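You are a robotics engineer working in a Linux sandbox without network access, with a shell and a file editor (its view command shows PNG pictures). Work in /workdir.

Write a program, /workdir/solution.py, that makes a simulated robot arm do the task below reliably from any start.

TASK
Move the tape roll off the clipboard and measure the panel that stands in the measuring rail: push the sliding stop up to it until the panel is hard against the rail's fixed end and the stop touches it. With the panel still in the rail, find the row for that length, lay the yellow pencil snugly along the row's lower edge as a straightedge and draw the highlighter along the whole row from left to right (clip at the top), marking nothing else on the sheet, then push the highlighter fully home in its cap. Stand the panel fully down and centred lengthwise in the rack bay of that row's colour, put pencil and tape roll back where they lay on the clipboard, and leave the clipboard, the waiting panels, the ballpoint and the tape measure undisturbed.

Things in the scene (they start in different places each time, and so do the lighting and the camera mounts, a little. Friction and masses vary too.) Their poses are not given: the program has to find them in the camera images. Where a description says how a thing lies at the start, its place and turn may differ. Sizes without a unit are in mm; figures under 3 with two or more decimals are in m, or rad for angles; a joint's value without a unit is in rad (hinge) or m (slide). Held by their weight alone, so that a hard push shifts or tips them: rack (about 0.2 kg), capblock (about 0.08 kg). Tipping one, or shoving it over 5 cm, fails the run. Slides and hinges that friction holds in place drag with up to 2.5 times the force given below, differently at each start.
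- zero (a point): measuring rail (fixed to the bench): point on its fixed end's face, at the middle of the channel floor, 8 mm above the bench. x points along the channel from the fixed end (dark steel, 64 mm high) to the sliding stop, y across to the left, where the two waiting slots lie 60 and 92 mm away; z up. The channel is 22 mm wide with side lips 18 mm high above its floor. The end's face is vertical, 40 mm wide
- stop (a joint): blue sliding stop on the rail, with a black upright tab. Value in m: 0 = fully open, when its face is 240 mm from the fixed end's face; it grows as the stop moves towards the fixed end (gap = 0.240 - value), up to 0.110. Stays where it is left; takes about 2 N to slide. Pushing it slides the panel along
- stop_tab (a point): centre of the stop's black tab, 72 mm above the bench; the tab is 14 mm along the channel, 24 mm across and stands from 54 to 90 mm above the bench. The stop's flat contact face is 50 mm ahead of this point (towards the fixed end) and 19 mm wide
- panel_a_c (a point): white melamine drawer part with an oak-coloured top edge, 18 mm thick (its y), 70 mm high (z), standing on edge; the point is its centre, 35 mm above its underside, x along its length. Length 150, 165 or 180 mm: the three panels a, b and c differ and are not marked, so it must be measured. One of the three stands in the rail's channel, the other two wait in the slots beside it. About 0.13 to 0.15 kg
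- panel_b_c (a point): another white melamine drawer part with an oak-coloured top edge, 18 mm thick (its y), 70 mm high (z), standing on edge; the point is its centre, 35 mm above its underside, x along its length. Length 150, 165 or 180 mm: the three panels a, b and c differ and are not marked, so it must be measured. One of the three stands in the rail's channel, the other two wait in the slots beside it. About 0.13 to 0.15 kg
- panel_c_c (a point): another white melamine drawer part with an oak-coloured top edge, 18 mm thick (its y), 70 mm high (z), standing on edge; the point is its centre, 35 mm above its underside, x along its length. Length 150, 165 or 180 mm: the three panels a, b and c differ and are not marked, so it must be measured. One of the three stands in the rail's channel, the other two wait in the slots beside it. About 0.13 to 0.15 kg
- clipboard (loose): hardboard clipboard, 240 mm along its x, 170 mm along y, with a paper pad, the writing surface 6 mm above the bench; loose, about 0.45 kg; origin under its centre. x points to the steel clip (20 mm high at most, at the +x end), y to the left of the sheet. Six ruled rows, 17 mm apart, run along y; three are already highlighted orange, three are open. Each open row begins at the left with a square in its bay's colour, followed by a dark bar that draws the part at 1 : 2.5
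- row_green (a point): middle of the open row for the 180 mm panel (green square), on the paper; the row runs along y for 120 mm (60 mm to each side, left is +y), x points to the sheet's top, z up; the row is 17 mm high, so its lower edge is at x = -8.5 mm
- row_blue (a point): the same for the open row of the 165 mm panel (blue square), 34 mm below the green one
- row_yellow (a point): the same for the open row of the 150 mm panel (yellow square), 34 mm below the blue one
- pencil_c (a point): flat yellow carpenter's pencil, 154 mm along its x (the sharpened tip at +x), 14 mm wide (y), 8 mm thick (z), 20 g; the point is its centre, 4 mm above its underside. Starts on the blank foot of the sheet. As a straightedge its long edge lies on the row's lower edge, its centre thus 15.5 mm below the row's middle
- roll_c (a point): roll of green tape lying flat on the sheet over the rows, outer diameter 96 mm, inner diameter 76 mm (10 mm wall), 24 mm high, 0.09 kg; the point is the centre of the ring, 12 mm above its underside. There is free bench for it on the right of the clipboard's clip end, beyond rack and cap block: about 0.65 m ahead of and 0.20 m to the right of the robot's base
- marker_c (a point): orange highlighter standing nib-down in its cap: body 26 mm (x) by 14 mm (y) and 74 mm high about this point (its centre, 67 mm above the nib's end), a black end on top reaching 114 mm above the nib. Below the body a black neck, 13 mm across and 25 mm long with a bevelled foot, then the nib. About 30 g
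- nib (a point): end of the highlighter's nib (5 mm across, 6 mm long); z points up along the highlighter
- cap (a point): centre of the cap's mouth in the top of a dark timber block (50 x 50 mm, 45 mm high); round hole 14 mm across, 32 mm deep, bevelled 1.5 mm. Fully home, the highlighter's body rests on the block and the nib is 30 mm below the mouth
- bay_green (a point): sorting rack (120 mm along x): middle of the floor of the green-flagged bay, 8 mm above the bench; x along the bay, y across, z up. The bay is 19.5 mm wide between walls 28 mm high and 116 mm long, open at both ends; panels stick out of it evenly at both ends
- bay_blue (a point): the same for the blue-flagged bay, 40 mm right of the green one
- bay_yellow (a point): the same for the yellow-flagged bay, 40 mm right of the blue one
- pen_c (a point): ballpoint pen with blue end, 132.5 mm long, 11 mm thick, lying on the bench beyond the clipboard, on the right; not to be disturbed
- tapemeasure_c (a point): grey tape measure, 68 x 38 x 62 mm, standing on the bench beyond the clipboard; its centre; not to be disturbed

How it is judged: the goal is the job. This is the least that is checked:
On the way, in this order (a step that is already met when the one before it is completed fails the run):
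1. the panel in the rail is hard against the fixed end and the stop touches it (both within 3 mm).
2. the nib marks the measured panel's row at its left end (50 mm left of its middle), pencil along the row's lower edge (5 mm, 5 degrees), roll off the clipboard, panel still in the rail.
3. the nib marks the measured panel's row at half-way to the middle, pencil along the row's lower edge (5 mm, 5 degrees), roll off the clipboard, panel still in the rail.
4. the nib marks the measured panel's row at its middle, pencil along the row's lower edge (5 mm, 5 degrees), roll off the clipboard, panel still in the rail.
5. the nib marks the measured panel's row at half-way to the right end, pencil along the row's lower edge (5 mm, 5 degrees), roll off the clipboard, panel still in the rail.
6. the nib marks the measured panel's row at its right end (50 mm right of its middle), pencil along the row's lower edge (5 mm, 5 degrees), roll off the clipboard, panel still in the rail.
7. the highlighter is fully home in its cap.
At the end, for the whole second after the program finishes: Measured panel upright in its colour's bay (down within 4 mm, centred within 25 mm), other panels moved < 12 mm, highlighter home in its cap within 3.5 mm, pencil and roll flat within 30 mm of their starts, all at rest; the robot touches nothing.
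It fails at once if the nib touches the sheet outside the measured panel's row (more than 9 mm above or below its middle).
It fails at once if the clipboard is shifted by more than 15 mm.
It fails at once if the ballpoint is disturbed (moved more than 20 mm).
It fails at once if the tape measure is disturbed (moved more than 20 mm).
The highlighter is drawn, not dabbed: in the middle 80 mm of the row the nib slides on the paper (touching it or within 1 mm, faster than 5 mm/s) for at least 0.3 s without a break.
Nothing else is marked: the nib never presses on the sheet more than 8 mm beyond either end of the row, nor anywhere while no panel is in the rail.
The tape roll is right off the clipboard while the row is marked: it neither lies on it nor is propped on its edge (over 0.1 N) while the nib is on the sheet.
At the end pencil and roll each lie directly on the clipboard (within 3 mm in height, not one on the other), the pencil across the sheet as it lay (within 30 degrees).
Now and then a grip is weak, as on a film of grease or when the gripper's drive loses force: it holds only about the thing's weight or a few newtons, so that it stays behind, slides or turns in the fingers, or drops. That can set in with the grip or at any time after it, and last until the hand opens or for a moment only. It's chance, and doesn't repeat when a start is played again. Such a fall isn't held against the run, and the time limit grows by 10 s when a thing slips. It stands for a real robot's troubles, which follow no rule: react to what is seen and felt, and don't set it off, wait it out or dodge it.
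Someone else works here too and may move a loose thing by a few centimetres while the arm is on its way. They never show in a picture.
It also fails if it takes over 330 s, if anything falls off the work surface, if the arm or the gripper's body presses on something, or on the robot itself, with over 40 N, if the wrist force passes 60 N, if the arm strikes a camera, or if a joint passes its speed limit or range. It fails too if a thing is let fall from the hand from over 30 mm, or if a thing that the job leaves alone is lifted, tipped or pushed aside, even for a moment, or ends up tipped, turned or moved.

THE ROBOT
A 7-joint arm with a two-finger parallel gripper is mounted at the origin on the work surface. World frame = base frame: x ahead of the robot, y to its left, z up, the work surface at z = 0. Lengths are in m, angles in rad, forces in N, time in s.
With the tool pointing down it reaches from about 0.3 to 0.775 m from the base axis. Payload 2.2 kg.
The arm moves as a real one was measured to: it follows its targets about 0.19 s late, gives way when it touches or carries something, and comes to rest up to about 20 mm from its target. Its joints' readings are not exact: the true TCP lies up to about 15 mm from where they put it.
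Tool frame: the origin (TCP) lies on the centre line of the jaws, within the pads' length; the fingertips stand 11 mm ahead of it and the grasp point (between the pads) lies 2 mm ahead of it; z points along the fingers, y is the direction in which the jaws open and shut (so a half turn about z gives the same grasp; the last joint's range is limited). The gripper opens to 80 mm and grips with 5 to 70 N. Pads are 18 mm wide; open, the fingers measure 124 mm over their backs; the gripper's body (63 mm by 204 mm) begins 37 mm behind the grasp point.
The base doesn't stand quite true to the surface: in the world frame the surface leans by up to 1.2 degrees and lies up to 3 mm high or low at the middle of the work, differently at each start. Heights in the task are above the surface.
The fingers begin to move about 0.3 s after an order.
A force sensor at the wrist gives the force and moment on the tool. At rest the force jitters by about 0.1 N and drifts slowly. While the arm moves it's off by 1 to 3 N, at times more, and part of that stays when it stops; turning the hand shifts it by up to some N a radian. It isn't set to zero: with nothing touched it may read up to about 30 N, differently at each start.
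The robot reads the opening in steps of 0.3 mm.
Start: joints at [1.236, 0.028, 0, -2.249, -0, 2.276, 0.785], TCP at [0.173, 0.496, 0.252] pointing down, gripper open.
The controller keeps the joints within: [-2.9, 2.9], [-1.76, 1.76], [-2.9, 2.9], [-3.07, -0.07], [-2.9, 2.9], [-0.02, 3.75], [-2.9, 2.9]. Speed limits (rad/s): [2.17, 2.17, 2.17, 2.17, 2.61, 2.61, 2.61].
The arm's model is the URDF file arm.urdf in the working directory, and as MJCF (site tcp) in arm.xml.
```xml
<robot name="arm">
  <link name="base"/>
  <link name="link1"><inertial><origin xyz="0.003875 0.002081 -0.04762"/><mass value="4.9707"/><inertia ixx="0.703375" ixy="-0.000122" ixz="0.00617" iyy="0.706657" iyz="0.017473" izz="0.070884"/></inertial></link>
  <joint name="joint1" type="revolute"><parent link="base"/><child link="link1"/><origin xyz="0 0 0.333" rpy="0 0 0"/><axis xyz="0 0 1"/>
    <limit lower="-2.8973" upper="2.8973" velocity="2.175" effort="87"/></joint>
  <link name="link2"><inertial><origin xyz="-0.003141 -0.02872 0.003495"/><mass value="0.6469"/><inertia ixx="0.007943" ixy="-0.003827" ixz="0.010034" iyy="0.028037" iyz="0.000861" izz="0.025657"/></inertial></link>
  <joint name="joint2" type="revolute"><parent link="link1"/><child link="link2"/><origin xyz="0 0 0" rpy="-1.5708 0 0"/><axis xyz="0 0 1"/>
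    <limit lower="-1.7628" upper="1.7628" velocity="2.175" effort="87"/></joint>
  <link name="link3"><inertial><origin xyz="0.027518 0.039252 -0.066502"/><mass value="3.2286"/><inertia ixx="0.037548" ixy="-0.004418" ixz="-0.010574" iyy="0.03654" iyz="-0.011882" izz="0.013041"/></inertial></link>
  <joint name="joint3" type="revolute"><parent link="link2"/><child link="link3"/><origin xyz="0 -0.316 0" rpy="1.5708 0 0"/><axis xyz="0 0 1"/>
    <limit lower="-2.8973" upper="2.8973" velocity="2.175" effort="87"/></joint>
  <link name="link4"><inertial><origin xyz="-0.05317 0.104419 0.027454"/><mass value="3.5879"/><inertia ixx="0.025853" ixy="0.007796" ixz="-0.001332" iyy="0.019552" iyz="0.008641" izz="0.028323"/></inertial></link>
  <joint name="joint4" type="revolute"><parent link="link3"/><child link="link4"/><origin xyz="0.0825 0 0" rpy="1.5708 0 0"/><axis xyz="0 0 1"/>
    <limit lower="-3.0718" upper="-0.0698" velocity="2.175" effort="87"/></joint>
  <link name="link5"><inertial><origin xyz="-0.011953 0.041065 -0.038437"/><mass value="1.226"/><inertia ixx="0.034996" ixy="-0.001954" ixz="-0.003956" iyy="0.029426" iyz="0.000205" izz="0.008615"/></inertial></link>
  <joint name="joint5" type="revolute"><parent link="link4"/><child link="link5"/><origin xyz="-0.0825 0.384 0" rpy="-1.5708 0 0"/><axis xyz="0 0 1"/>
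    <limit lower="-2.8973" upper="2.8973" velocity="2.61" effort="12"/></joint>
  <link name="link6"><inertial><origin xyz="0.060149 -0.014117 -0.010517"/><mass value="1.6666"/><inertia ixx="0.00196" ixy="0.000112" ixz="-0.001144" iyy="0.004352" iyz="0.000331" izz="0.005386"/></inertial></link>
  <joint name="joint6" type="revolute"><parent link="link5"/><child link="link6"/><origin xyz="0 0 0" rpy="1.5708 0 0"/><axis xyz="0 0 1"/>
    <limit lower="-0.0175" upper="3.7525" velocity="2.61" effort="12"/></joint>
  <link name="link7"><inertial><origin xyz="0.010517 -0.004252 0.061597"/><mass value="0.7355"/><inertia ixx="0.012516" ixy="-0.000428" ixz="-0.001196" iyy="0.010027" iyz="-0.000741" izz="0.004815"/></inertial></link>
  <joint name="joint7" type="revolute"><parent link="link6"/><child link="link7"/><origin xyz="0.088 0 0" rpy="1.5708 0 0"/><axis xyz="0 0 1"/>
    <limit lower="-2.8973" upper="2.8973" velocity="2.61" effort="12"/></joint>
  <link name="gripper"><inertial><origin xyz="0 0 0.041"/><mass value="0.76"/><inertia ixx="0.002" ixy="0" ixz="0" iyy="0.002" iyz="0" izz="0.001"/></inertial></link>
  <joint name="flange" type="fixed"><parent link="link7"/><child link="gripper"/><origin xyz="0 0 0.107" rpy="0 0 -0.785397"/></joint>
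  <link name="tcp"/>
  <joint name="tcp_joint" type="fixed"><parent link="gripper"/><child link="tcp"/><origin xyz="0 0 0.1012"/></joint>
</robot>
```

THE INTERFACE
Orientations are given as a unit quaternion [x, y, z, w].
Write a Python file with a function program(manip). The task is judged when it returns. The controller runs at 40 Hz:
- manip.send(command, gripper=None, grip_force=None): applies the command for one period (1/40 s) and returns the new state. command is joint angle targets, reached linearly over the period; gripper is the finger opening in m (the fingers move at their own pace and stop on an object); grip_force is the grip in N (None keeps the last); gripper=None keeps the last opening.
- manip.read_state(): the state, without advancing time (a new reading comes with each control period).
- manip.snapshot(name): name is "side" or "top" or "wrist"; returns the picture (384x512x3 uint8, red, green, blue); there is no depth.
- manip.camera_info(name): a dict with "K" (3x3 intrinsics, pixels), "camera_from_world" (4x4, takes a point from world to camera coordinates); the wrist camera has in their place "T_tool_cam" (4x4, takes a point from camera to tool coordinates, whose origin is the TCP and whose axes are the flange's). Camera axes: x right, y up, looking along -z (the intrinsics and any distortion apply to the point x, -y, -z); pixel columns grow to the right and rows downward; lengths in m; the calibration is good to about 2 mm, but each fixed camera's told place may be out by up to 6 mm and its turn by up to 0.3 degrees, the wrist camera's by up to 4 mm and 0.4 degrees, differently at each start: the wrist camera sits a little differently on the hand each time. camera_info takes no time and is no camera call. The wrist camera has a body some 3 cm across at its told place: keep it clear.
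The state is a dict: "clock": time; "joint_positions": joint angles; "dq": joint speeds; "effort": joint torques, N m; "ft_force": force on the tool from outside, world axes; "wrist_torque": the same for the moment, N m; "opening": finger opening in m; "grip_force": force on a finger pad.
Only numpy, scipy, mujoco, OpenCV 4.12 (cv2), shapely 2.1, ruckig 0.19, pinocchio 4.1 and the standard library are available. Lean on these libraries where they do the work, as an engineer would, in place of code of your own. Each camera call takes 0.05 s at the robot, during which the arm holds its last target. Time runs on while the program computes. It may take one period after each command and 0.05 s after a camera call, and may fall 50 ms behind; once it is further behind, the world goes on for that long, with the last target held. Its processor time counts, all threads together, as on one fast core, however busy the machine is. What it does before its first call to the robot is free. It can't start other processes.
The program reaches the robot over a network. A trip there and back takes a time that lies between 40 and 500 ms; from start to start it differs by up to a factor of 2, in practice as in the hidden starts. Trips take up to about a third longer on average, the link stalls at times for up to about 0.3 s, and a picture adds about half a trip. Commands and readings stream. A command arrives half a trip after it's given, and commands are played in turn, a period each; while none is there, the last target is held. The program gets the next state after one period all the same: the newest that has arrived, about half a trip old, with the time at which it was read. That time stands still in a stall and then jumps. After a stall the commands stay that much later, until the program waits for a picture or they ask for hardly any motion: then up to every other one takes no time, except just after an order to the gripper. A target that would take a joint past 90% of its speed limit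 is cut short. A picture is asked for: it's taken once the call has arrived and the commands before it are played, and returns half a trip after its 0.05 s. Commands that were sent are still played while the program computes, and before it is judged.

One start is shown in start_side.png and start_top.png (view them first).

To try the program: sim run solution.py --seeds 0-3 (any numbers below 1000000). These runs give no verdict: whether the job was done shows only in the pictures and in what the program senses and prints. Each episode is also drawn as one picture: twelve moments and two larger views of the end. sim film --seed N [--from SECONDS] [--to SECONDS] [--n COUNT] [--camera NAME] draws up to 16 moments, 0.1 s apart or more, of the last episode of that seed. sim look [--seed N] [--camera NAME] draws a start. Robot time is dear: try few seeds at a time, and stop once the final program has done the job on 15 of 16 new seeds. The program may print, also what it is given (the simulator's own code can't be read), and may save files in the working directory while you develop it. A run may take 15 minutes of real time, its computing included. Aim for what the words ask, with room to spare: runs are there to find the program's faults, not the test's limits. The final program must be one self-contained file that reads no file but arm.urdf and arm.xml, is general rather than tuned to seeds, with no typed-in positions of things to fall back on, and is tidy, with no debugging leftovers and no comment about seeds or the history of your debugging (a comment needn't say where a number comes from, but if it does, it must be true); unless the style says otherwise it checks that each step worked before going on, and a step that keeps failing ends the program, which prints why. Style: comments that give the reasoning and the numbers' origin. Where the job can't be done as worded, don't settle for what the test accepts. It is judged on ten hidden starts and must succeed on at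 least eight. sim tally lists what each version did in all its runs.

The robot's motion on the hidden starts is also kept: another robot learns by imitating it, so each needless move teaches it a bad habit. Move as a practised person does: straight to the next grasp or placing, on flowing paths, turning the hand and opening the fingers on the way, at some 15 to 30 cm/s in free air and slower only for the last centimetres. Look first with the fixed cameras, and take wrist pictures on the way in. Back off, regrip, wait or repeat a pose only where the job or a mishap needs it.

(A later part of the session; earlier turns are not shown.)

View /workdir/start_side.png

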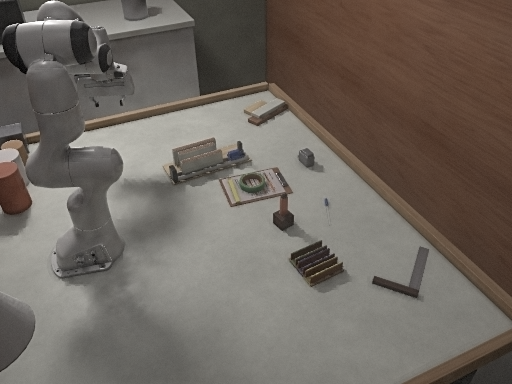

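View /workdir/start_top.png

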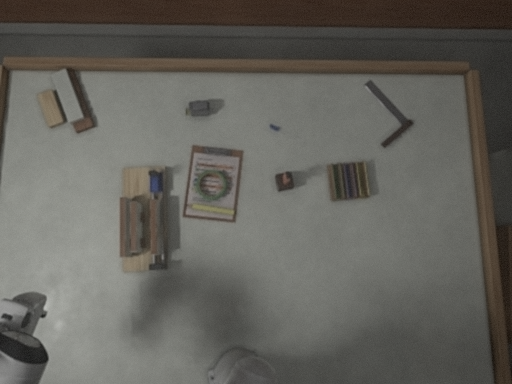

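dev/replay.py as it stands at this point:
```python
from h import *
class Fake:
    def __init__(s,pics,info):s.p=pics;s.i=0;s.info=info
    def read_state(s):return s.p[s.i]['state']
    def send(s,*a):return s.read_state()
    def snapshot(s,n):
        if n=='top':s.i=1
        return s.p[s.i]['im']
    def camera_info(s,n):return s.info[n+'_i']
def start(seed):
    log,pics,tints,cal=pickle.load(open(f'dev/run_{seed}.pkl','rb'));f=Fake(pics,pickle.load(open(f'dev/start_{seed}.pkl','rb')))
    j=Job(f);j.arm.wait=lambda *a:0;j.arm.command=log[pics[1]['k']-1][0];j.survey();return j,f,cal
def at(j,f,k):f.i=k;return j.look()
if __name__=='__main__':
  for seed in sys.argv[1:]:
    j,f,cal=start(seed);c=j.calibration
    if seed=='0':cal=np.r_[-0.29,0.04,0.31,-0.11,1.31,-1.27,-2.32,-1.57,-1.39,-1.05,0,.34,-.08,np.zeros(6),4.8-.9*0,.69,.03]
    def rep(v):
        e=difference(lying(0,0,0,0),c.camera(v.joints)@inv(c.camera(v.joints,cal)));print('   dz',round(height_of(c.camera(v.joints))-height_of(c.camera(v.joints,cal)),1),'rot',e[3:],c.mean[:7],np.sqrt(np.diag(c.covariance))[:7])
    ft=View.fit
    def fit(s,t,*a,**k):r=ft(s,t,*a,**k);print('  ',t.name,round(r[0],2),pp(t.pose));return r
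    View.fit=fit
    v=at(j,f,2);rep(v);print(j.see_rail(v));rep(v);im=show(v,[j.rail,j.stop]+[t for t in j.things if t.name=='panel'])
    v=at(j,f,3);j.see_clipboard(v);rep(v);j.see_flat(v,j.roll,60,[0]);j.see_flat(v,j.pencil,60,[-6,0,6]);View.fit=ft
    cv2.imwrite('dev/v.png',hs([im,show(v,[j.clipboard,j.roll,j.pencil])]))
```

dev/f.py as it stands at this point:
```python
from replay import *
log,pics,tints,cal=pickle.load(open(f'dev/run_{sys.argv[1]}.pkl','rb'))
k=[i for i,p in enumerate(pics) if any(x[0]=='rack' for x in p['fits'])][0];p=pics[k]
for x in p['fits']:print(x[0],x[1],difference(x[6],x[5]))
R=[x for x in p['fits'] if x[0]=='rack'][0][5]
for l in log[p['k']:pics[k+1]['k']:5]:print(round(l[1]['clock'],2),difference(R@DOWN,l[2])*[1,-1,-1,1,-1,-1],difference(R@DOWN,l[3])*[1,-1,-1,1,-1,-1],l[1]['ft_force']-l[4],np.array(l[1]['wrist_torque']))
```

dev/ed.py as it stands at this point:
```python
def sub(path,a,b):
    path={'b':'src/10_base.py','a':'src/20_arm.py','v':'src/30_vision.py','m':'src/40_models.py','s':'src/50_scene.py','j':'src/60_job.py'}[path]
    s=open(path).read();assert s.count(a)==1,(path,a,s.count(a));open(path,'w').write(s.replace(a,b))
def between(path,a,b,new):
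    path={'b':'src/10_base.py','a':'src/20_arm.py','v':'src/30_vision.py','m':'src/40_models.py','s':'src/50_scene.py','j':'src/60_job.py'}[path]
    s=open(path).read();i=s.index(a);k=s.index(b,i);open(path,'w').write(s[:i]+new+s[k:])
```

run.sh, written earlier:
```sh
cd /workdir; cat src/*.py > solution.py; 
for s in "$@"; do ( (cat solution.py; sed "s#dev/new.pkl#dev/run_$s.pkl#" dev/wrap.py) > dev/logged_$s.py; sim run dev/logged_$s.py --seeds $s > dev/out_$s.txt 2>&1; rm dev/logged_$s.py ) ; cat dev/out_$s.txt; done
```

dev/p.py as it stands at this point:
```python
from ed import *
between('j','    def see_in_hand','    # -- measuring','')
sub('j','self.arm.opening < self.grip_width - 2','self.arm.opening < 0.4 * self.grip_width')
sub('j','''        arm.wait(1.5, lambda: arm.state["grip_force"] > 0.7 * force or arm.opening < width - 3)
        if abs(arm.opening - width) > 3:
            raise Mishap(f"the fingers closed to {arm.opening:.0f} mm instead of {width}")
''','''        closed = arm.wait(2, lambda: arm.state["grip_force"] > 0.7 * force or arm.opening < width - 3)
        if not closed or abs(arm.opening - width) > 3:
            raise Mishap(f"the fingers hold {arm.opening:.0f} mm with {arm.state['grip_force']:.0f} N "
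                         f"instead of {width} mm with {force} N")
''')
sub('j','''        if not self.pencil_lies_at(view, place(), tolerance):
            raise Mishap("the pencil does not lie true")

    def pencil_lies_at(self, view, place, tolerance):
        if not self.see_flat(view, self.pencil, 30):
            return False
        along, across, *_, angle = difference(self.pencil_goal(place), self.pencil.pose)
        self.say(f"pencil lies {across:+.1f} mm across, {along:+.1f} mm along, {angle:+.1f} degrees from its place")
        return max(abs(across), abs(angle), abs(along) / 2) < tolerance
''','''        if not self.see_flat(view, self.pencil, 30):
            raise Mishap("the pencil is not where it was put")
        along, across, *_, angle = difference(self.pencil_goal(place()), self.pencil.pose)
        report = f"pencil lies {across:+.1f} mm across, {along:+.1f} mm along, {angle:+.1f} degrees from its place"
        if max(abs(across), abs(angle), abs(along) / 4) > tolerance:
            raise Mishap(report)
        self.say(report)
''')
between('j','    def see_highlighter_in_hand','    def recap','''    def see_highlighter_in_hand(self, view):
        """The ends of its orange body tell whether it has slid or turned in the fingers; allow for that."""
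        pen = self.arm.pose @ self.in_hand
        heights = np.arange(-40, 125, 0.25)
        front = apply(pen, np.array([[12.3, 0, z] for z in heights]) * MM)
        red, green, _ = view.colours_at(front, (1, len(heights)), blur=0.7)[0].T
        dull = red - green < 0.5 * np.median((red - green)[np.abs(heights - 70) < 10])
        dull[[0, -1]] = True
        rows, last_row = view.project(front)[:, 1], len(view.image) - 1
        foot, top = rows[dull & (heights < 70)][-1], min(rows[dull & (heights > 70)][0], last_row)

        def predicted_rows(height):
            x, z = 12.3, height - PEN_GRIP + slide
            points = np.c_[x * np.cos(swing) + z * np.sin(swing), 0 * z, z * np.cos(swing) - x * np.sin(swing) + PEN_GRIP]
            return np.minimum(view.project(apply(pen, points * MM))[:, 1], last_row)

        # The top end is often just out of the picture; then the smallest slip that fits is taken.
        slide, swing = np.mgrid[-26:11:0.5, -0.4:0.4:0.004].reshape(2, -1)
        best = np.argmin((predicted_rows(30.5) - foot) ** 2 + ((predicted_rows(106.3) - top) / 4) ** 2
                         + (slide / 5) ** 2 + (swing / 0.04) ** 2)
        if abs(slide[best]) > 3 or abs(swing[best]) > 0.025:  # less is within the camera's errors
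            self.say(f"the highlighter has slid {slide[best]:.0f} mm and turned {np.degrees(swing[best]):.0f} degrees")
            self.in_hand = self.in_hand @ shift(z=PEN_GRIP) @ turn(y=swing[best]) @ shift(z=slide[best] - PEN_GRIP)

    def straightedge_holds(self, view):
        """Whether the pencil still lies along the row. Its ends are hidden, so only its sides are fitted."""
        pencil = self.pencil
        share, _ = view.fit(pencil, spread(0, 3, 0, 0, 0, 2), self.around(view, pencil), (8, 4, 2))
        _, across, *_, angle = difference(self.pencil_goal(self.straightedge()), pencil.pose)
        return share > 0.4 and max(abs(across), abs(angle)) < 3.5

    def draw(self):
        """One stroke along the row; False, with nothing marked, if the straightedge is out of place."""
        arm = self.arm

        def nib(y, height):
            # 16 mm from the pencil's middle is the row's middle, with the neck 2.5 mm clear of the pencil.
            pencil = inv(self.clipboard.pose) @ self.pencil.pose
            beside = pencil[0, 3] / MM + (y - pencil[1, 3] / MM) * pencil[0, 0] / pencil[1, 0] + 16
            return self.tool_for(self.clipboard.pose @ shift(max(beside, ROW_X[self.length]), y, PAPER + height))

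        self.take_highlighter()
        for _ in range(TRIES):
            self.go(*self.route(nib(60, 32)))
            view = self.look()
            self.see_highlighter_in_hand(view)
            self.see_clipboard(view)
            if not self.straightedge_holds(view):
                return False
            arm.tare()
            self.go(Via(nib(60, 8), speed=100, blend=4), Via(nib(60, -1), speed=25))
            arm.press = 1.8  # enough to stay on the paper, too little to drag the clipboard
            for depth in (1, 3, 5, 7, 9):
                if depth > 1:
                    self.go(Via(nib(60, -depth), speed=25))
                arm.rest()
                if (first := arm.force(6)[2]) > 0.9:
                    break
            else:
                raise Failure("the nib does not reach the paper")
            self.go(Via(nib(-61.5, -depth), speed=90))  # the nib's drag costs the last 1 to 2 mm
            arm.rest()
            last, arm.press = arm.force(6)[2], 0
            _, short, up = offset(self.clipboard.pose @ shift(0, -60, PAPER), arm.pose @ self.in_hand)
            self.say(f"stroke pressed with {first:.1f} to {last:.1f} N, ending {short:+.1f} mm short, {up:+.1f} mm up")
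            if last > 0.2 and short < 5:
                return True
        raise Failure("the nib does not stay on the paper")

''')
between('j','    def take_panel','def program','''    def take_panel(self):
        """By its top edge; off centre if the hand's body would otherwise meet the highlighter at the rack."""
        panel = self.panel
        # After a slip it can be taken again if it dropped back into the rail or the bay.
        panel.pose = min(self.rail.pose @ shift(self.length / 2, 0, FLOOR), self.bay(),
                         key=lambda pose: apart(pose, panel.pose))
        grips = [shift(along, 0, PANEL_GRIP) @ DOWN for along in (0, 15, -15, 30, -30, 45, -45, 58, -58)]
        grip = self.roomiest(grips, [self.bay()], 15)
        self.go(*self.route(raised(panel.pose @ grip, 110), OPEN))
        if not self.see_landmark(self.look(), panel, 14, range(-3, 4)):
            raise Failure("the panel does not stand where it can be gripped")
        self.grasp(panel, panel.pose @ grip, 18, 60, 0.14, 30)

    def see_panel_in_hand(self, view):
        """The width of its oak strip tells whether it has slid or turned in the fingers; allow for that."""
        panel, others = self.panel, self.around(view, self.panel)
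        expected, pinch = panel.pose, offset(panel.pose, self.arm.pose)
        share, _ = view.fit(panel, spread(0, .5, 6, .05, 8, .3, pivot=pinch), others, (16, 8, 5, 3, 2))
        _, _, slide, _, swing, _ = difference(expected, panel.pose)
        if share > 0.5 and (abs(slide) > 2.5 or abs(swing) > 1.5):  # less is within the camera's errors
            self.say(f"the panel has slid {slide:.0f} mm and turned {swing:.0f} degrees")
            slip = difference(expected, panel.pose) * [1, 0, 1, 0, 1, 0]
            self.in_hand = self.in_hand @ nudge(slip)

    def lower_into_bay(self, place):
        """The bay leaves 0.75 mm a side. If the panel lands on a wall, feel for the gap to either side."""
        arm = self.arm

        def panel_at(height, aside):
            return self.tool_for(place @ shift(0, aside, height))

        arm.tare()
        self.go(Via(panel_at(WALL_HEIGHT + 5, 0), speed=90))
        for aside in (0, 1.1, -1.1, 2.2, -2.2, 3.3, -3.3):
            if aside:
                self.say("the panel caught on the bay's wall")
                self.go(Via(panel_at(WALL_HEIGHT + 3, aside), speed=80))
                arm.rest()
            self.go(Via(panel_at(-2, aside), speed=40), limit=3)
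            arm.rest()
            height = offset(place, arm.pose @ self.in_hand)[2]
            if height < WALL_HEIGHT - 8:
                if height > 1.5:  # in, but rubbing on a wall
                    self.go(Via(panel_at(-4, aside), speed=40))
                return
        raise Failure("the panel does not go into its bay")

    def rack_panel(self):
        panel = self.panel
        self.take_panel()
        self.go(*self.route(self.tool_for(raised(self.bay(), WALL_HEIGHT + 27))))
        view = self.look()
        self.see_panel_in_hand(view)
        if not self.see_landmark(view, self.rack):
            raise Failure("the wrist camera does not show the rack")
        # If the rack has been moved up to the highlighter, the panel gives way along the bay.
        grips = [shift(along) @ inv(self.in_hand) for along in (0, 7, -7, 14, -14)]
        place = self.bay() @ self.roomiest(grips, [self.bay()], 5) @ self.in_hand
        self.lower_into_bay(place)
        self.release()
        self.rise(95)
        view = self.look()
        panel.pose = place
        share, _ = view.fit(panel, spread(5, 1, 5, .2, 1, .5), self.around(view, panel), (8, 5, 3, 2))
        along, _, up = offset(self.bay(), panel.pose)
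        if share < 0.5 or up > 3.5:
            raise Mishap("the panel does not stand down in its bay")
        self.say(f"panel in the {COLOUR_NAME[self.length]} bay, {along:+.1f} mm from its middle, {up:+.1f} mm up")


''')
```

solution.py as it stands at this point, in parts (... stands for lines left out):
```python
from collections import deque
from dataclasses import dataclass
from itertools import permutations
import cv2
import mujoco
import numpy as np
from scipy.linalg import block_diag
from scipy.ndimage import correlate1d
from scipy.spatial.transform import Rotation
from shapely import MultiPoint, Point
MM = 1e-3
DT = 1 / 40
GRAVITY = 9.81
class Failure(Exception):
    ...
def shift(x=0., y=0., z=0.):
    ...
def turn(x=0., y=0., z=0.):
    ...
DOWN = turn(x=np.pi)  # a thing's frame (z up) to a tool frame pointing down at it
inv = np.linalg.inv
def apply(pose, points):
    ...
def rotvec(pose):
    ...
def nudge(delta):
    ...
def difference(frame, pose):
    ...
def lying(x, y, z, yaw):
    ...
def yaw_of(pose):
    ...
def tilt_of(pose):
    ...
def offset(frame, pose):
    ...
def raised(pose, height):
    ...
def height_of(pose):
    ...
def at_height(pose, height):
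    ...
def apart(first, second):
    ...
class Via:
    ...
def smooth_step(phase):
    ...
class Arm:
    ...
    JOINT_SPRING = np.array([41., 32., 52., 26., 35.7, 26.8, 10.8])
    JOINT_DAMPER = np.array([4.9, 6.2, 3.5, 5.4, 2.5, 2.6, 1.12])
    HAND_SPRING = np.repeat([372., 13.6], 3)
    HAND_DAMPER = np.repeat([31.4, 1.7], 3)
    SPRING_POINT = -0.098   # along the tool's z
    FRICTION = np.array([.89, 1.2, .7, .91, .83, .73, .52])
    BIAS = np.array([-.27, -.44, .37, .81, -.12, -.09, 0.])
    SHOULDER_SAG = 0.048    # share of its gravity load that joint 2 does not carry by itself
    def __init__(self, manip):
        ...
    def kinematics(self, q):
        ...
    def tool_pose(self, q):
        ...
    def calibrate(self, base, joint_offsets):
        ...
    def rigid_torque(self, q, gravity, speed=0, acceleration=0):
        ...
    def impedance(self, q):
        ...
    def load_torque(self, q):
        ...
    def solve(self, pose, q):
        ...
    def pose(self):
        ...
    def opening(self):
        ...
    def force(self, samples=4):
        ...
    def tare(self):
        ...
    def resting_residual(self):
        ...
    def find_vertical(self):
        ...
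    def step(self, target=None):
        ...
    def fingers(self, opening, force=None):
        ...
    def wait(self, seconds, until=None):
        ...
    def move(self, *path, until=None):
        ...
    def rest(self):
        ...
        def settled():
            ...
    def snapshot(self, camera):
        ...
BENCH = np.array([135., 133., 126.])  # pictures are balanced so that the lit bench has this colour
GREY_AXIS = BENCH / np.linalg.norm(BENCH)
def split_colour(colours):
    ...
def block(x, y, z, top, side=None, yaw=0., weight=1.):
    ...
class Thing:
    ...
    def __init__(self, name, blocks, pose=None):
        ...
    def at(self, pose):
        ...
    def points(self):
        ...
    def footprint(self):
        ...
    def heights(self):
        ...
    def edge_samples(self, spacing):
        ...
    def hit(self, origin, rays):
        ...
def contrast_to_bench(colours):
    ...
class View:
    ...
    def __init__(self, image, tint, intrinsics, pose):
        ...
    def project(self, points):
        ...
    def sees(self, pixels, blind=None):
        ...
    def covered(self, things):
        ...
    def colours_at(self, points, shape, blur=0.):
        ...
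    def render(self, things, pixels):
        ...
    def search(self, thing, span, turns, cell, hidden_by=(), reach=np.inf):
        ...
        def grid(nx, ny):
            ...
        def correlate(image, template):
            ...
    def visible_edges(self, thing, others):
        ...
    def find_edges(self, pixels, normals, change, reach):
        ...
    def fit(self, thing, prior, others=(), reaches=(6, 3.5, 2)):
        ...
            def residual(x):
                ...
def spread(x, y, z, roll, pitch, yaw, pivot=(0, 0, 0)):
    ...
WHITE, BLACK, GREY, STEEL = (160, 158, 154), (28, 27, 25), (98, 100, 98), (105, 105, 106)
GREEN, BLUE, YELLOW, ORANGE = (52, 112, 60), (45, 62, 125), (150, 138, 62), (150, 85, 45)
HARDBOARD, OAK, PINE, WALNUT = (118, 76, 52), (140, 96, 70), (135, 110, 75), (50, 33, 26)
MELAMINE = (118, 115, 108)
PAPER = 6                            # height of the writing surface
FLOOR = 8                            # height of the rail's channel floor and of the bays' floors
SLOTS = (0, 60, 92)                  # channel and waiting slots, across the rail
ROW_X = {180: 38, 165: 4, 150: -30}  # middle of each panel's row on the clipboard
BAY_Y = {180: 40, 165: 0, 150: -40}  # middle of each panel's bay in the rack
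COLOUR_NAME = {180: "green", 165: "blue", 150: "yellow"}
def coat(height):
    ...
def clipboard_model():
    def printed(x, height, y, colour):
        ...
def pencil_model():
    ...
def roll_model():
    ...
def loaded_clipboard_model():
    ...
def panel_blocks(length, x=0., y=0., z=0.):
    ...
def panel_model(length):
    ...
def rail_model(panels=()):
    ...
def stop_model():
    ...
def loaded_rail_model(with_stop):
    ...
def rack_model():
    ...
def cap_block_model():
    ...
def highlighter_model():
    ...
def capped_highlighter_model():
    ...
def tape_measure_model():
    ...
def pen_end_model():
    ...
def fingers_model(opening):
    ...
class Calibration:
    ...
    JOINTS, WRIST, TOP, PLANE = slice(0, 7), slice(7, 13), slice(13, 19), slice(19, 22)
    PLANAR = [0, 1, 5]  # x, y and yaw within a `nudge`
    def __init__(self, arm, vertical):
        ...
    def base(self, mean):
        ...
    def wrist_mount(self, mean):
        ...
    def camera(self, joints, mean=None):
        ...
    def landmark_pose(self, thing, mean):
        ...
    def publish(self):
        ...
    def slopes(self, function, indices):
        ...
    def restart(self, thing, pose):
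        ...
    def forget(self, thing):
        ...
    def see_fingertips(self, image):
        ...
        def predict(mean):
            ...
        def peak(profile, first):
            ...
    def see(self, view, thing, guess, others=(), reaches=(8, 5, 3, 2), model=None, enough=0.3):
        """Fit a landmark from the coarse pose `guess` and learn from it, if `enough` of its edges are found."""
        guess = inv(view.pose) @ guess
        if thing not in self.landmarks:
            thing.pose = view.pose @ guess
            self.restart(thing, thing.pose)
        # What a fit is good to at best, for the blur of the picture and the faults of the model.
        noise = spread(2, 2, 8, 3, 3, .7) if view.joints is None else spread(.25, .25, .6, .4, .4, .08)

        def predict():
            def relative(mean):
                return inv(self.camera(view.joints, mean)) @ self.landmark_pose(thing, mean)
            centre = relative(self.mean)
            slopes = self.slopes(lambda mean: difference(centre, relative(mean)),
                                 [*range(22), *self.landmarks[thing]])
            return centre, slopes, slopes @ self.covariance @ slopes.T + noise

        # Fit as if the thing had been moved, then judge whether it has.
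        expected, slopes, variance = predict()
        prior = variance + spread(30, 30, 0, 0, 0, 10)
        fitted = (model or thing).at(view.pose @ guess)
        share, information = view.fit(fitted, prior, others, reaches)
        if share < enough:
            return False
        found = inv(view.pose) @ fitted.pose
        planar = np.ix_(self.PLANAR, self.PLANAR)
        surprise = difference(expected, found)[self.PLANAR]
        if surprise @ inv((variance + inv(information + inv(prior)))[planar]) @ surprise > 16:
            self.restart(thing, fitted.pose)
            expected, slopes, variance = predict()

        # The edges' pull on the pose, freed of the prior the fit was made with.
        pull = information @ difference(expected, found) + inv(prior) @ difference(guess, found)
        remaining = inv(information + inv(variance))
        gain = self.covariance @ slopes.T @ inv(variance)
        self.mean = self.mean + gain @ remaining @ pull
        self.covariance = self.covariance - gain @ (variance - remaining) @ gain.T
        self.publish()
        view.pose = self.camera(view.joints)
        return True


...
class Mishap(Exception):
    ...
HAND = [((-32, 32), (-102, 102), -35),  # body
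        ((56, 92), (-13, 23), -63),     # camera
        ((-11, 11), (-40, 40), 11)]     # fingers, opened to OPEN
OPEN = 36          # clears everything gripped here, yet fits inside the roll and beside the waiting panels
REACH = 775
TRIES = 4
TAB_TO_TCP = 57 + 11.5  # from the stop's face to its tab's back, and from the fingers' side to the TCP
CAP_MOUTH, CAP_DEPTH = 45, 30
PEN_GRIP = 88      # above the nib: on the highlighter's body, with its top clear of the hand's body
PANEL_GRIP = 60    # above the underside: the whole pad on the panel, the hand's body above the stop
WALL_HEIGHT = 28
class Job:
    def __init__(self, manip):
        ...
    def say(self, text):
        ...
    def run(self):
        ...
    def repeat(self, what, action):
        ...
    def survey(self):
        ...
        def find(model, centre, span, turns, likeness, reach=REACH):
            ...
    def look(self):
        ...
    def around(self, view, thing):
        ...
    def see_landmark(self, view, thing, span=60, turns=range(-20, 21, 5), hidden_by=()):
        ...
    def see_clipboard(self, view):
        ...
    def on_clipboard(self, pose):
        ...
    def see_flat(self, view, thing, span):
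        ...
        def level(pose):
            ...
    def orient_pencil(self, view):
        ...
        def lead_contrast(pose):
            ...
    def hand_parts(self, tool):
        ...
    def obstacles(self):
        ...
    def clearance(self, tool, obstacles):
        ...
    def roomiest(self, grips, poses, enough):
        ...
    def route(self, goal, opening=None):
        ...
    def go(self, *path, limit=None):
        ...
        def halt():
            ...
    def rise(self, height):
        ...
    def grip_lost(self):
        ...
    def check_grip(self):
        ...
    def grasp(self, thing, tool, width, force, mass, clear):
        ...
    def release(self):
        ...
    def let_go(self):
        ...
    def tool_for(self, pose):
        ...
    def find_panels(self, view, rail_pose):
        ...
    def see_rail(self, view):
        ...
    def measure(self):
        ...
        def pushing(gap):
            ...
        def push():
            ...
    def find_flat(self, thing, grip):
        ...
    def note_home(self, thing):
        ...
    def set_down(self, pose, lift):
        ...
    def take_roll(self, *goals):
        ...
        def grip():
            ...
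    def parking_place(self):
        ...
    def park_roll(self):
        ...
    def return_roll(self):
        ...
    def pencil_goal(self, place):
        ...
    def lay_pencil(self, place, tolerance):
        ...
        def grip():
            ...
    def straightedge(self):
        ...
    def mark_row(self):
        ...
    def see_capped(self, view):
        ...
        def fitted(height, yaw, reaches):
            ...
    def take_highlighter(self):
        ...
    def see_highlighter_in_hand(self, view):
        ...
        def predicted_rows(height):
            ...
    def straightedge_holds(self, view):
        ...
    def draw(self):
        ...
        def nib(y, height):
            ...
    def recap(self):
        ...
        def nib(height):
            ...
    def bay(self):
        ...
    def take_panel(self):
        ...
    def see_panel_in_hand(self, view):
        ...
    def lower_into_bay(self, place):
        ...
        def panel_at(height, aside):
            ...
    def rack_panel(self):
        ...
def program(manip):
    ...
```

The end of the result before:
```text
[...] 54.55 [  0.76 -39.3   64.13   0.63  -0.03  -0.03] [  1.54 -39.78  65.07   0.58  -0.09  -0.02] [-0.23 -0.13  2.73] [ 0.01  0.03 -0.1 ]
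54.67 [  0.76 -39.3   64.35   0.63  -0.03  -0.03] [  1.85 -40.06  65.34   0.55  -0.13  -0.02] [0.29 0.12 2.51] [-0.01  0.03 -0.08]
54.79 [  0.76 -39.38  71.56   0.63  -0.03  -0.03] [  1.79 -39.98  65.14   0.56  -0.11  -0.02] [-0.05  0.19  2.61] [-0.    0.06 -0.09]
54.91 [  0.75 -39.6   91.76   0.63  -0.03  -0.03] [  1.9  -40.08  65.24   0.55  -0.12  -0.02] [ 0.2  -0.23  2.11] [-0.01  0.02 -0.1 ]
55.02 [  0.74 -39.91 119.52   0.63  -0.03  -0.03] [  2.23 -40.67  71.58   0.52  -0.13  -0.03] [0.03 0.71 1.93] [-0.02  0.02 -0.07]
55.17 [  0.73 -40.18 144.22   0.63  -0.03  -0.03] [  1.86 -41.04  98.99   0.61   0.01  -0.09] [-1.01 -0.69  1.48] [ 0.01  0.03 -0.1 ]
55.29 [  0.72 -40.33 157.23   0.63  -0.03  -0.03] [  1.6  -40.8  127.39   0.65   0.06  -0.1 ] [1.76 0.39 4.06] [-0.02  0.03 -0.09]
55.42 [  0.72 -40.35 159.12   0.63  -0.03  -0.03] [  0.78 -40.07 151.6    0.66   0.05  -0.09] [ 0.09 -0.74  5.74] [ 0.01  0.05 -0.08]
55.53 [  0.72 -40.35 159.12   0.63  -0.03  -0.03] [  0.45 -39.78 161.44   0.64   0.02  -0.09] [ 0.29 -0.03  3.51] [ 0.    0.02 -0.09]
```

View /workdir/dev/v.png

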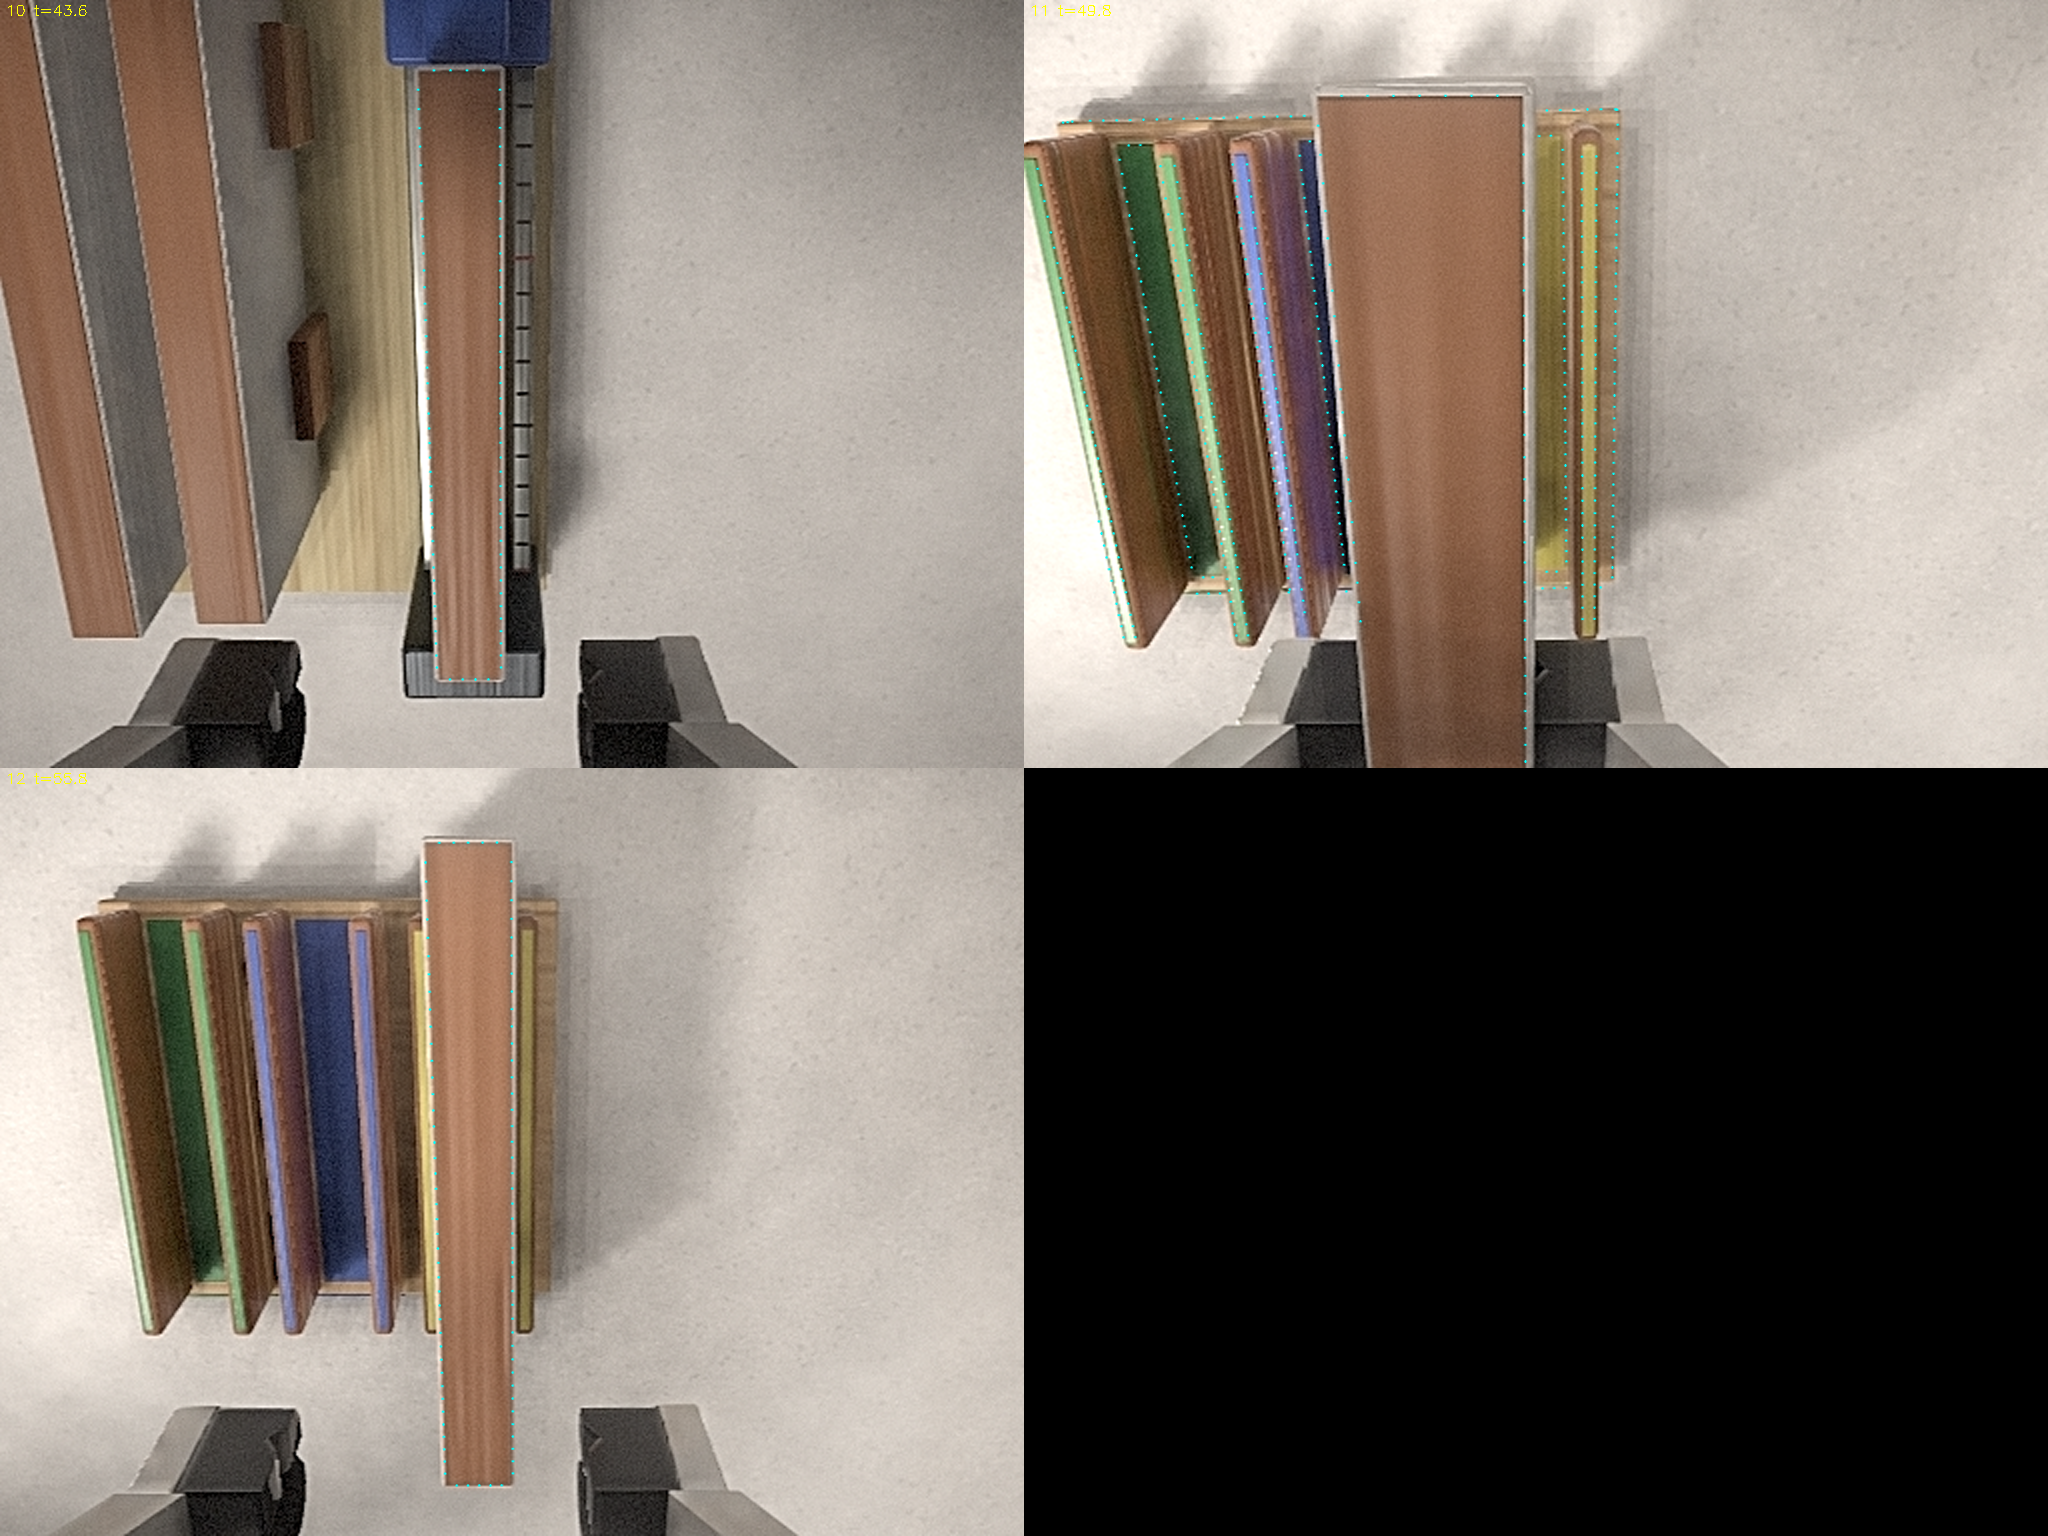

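```bash
cd /workdir && cat > dev/f.py <<'E'
from replay import *
for seed in sys.argv[1:]:
    log,pics,tints,cal=pickle.load(open(f'dev/run_{seed}.pkl','rb'))
    k=[i for i,p in enumerate(pics) if any(x[0]=='rack' for x in p['fits'])][0];p=pics[k]
    n,s,vp,K,b,tp,p0,o,bl=[x for x in p['fits'] if x[0]=='rack'][0]
    pf=[x for x in p['fits'] if x[0]=='panel'][0]
    print(seed,'panel',difference(pf[6],pf[5]),'rack',pp(tp))
    v=View(p['im'],tints['wrist'],K,vp);v.blind=bl;others=[Thing('',*a) for a in o]
    for name,bb in (('all',b),('stripes',[np.r_[x[:7],x[7]*(x[7]==1),x[8:]] for x in b])):
        t=Thing('',bb,tp);v.fit(t,spread(5,5,3,1,1,2),others,(4,2));print('   ',name,pp(t.pose),difference(tp@shift(0,0,36),t.pose@shift(0,0,36)))
    t=Thing('',b,tp);pt,nn,ch,w=v.visible_edges(t,others);px=v.project(apply(tp,pt));d,st=v.find_edges(px,nn,ch,3);P=(pt*1e3).round(2)
    g=((v.project(apply(tp,pt+[0,MM,0]))-px)*nn).sum(1);out=[]
    for y in np.unique(P[:,1]):
        for z in np.unique(P[:,2]):
            m=(P[:,1]==y)&(P[:,2]==z)&(np.abs(g)>1)&(st>.25)
            if m.sum()>5:out.append(f'{y:.1f}/{z:.0f}:{np.median((d/g)[m]):+.2f}')
    print('   ',*out)
    for l in log[p['k']:pics[k+1]['k']]:
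        if height_of(l[3])<99:
            i=[x for x in log[p['k']:] if height_of(x[2])<=height_of(l[3])][0];print('    track',difference(i[2]@DOWN,l[3]@DOWN),'corr',difference(log[p['k']-1][2]@DOWN,i[2]@DOWN));break
E
python3 dev/f.py 1 2 3 4
```

```text
1 panel [ 1.35  0.45 -1.41 -0.   -1.29 -0.02] rack [ 412.06 -324.64    1.08   -0.63    0.03   -1.77]
    all [ 412.07 -324.61    1.19   -0.57   -0.24   -1.78] [-0.16 -0.01  0.11  0.06 -0.27 -0.01]
    stripes [ 412.06 -324.55    1.07   -0.49   -0.24   -1.77] [-0.17 -0.   -0.01  0.14 -0.26 -0.  ]
    -61.0/8:-0.61 -54.5/36:+0.01 -51.8/36:+0.01 -49.0/8:-0.32 9.0/8:-0.07 11.8/36:+0.04 14.4/36:+0.02 25.6/36:+0.14 28.2/36:-0.46 49.0/8:+0.24 51.8/36:+0.06 54.5/36:+0.10
    track [ 0.68 -0.3   0.16 -0.04 -0.02  0.03] corr [  7.83  -8.92 -23.98  -0.    -0.     1.2 ]
2 panel [-0.29  0.15  1.16 -0.    0.27 -0.02] rack [ 437.9  -432.51    0.16   -0.03    0.19   -9.6 ]
    all [ 437.89 -432.54    0.13   -0.06    0.29   -9.63] [ 0.06 -0.   -0.03 -0.03  0.1  -0.04]
    stripes [ 437.97 -432.13    0.74    0.4     0.33   -9.63] [ 0.09  0.13  0.58  0.42  0.14 -0.04]
    -54.5/36:-0.06 -51.8/36:+0.10 -49.0/8:+0.38 -28.2/36:+0.09 -25.6/36:-0.15 -14.4/36:-0.28 -11.8/36:+0.05 -9.0/8:+0.04 11.8/36:+0.13 14.4/36:-0.05 25.6/36:+0.20 28.2/36:-0.04 31.0/8:-0.84
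    track [ 0.19 -0.15  0.22 -0.02  0.03  0.03] corr [  9.43 -10.86 -24.4   -0.    -0.     0.9 ]
3 panel [-0.2   0.18  1.21 -0.    0.19  0.06] rack [ 561.59 -308.78    0.44    0.45    0.17   -7.65]
    all [ 561.59 -308.69    0.49    0.65    0.3    -7.66] [ 0.06 -0.04  0.05  0.2   0.13 -0.01]
    stripes [ 561.6  -308.71    0.48    0.6     0.27   -7.66] [ 0.06 -0.03  0.04  0.15  0.1  -0.  ]
    -51.8/36:+0.03 -49.0/8:+0.30 -28.2/36:-0.10 -25.6/36:-0.05 -14.4/36:+0.01 -11.8/36:+0.01 -9.0/8:-0.07 51.8/36:+0.08 54.5/36:-0.02 61.0/8:+0.31
    track [-0.26  0.85  0.26 -0.01  0.01 -0.06] corr [-13.91  21.84 -24.4    0.     0.    -2.18]
4 panel [ 0.35  0.37  1.9  -0.   -0.33  0.07] rack [ 453.82 -287.56    0.54    0.39   -0.08   -7.45]
    all [ 453.87 -287.41    0.78    0.57   -0.16   -7.42] [-0.02  0.04  0.24  0.19 -0.08  0.02]
    stripes [ 453.84 -287.43    0.76    0.55   -0.21   -7.4 ] [-0.08  0.03  0.22  0.17 -0.13  0.05]
    -51.8/36:-0.00 -49.0/8:+0.12 -28.2/36:+0.02 -25.6/36:-0.06 -14.4/36:-0.24 -11.8/36:+0.25 -9.0/8:+0.05 11.8/36:+0.21 14.4/36:-0.19 25.6/36:+0.04
    track [ 0.36 -0.08  0.43 -0.01  0.04 -0.01] corr [  5.11   0.15 -24.88  -0.     0.    -1.96]
/workdir/dev/f.py:16: RuntimeWarning: divide by zero encountered in divide
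  if m.sum()>5:out.append(f'{y:.1f}/{z:.0f}:{np.median((d/g)[m]):+.2f}')
```

```bash
cd /workdir && cat > dev/f.py <<'E'
from replay import *
j,f,cal=start(1);a=j.arm;R=[]
for seed in (1,2,3,4):
    log,pics,tints,cal=pickle.load(open(f'dev/run_{seed}.pkl','rb'))
    for p in pics[2:]:
        if p['state']['opening']<.02 and p['state']['opening']>.016:continue
        q=np.array(p['state']['joint_positions']);cmd=log[p['k']-1][0]
        r=(a.impedance(q)[0]@(cmd-q)-a.BIAS-a.load_torque(q))/a.FRICTION;R.append(r)
R=np.array(R)
for i in range(7):
    for sg in (1,-1):
        x=R[:,i]*sg;x=x[x>.3]
        if len(x):print(i+1,sg,len(x),np.percentile(x,[10,50,90]))
E
python3 dev/f.py
```

```text
1 1 33 [0.82 0.91 0.97]
1 -1 41 [0.91 1.06 1.11]
2 1 34 [0.67 0.9  1.11]
2 -1 40 [0.34 0.66 1.03]
4 1 41 [0.58 1.06 1.24]
4 -1 33 [0.72 0.88 0.97]
5 1 41 [0.91 0.96 1.06]
5 -1 34 [0.84 0.96 1.08]
6 1 25 [0.91 0.99 1.12]
6 -1 49 [0.58 0.85 0.98]
7 1 38 [0.9  0.95 1.01]
7 -1 37 [0.93 1.   1.07]
```

```bash
cd /workdir && cat > dev/p.py <<'E'
from ed import *
sub('s','''        # What a fit is good to at best, for the blur of the picture and the faults of the model.
        noise = spread(2, 2, 8, 3, 3, .7) if view.joints is None else spread(.25, .25, .6, .4, .4, .08)
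''','''        fitted = (model or thing).at(view.pose @ guess)
        # What a fit is good to at best, for the blur of the picture and the faults of the model.
        limits = (2, 2, 8, 3, 3, .7) if view.joints is None else (.25, .25, .6, .5, .5, .08)
        noise = spread(*limits, pivot=np.average(fitted.corners[:, 4:].mean(1), 0, fitted.weights) / MM)
''')
sub('s','''        fitted = (model or thing).at(view.pose @ guess)
        share, information''','''        share, information''')
between('j','''        arm.tare()
        self.go(Via(panel_at(WALL_HEIGHT + 5, 0)''','''        raise Failure("the panel does not go''','''        arm.tare()
        self.go(Via(panel_at(WALL_HEIGHT + 5, 0), speed=70))
        asides = np.array([0, 1, -1, 2, -2, 3, -3.])
        for attempt in range(len(asides)):
            if attempt:
                self.go(Via(panel_at(WALL_HEIGHT + 3, asides[attempt]), speed=80))
                arm.rest()
            self.go(Via(panel_at(-2, asides[attempt]), speed=40), limit=3)
            arm.rest()
            height = offset(place, arm.pose @ self.in_hand)[2]
            if height < WALL_HEIGHT - 8:
                if height > 1.5:  # in, but rubbing on a wall
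                    self.go(Via(panel_at(-4, asides[attempt]), speed=40))
                return
            self.say("the panel caught on the bay's wall")
            if attempt == 0:  # the wall's rounded edge pushes the panel towards the gap
                asides *= np.copysign(1, arm.force() @ place[:3, 1])
''')
E
python3 dev/p.py; bash dev/run.sh 5 6 7 8
```

```text
seed 5: ran (78.3 s, 1.73 s of it while the program computed)
  peaks (forces smoothed over 0.04 s; joint_speed as a share of its limit): {'wrist_N': 12.1, 'joint_speed': 0.6}
  printed:
      9.3 s  stop home with 11 N at 178.1 mm: the 180 mm panel, green
     26.0 s  pencil lies -0.3 mm across, -0.5 mm along, -0.0 degrees from its place
     38.8 s  stroke pressed with 2.4 to 1.7 N, ending +1.8 mm short, -0.3 mm up
     45.0 s  highlighter home (+0.2 mm)
     59.1 s  panel in the green bay, +2.9 mm from its middle, -2.8 mm up
     67.5 s  pencil lies -1.9 mm across, +0.5 mm along, -0.1 degrees from its place
     76.7 s  tape roll back, 1.0 mm from its place
     76.7 s  done
    cal [0.08, 0.42, 0.22, 0.13, 1.2, -1.12, -2.38, -0.68, 4.18, -2.79, 0.04, 0.06, -0.28, 0.86, 0.89, -0.02]
seed 5 drawn, picture: /workdir/pics/film_40_5.png
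1 run
seed 6: ran (76.92 s, 1.9 s of it while the program computed)
  peaks (forces smoothed over 0.04 s; joint_speed as a share of its limit): {'wrist_N': 11.79, 'joint_speed': 0.59}
  printed:
      9.1 s  stop home with 11 N at 178.5 mm: the 180 mm panel, green
     25.2 s  pencil lies -0.2 mm across, +0.1 mm along, -0.1 degrees from its place
     37.5 s  stroke pressed with 1.3 to 2.7 N, ending +0.9 mm short, +2.4 mm up
     44.1 s  highlighter home (+0.2 mm)
     58.4 s  panel in the green bay, -0.0 mm from its middle, -0.9 mm up
     66.3 s  pencil lies -1.8 mm across, +0.6 mm along, -0.2 degrees from its place
     75.3 s  tape roll back, 0.8 mm from its place
     75.3 s  done
    cal [0.03, 0.44, 0.29, 0.06, 1.19, -1.17, -2.45, -0.9, 0.5, 1.11, 0.2, 0.11, 0.07, 2.74, 0.14, 0.92]
seed 6 drawn, picture: /workdir/pics/film_41_6.png
1 run
seed 7: ran (79.92 s, 1.82 s of it while the program computed)
  peaks (forces smoothed over 0.04 s; joint_speed as a share of its limit): {'wrist_N': 25.77, 'joint_speed': 0.65}
  printed:
      9.6 s  stop home with 13 N at 166.3 mm: the 165 mm panel, blue
     27.0 s  pencil lies -1.6 mm across, +1.7 mm along, +0.2 degrees from its place
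     38.8 s  stroke pressed with 2.2 to 1.6 N, ending +1.2 mm short, -0.5 mm up
     44.8 s  highlighter home (-1.4 mm)
     57.7 s  panel in the blue bay, -1.3 mm from its middle, -2.7 mm up
     65.4 s  pencil lies -1.4 mm across, +0.0 mm along, -0.0 degrees from its place
     69.0 s  returning the tape roll: the fingers came down on something
     71.6 s  returning the tape roll: the fingers came down on something
     74.2 s  returning the tape roll: the fingers came down on something
     77.8 s  returning the tape roll: the fingers hold 4 mm with 0 N instead of 10 mm with 40 N
     78.4 s  giving up: returning the tape roll failed 4 times
    cal [0.07, 0.44, 0.2, 0.09, 1.36, -1.23, -2.56, 1.57, 1.22, -0.95, 0.24, 0.04, -0.02, 2.27, 0.8, -0.58]
seed 7 drawn, picture: /workdir/pics/film_42_7.png
1 run
seed 8: ran (72.96 s, 1.89 s of it while the program computed)
  peaks (forces smoothed over 0.04 s; joint_speed as a share of its limit): {'wrist_N': 12.85, 'joint_speed': 0.66}; upsets: ['rack was moved 16 mm at 14.7 s']
  printed:
      8.6 s  stop home with 12 N at 150.3 mm: the 150 mm panel, yellow
     23.3 s  pencil lies -0.8 mm across, -0.1 mm along, -0.0 degrees from its place
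     35.2 s  stroke pressed with 2.3 to 1.5 N, ending +1.3 mm short, -0.4 mm up
     41.3 s  highlighter home (-0.6 mm)
     56.1 s  panel in the yellow bay, -1.8 mm from its middle, -2.0 mm up
     63.8 s  pencil lies -1.7 mm across, -0.3 mm along, -0.0 degrees from its place
     71.3 s  tape roll back, 0.5 mm from its place
     71.3 s  done
    cal [-0.04, 0.35, 0.27, 0.04, 1.28, -1.13, -2.8, 1.85, 0.18, -0.85, 0.13, -0.03, -0.2, 0.51, -0.19, 0.33]
seed 8 drawn, picture: /workdir/pics/film_43_8.png
1 run
```

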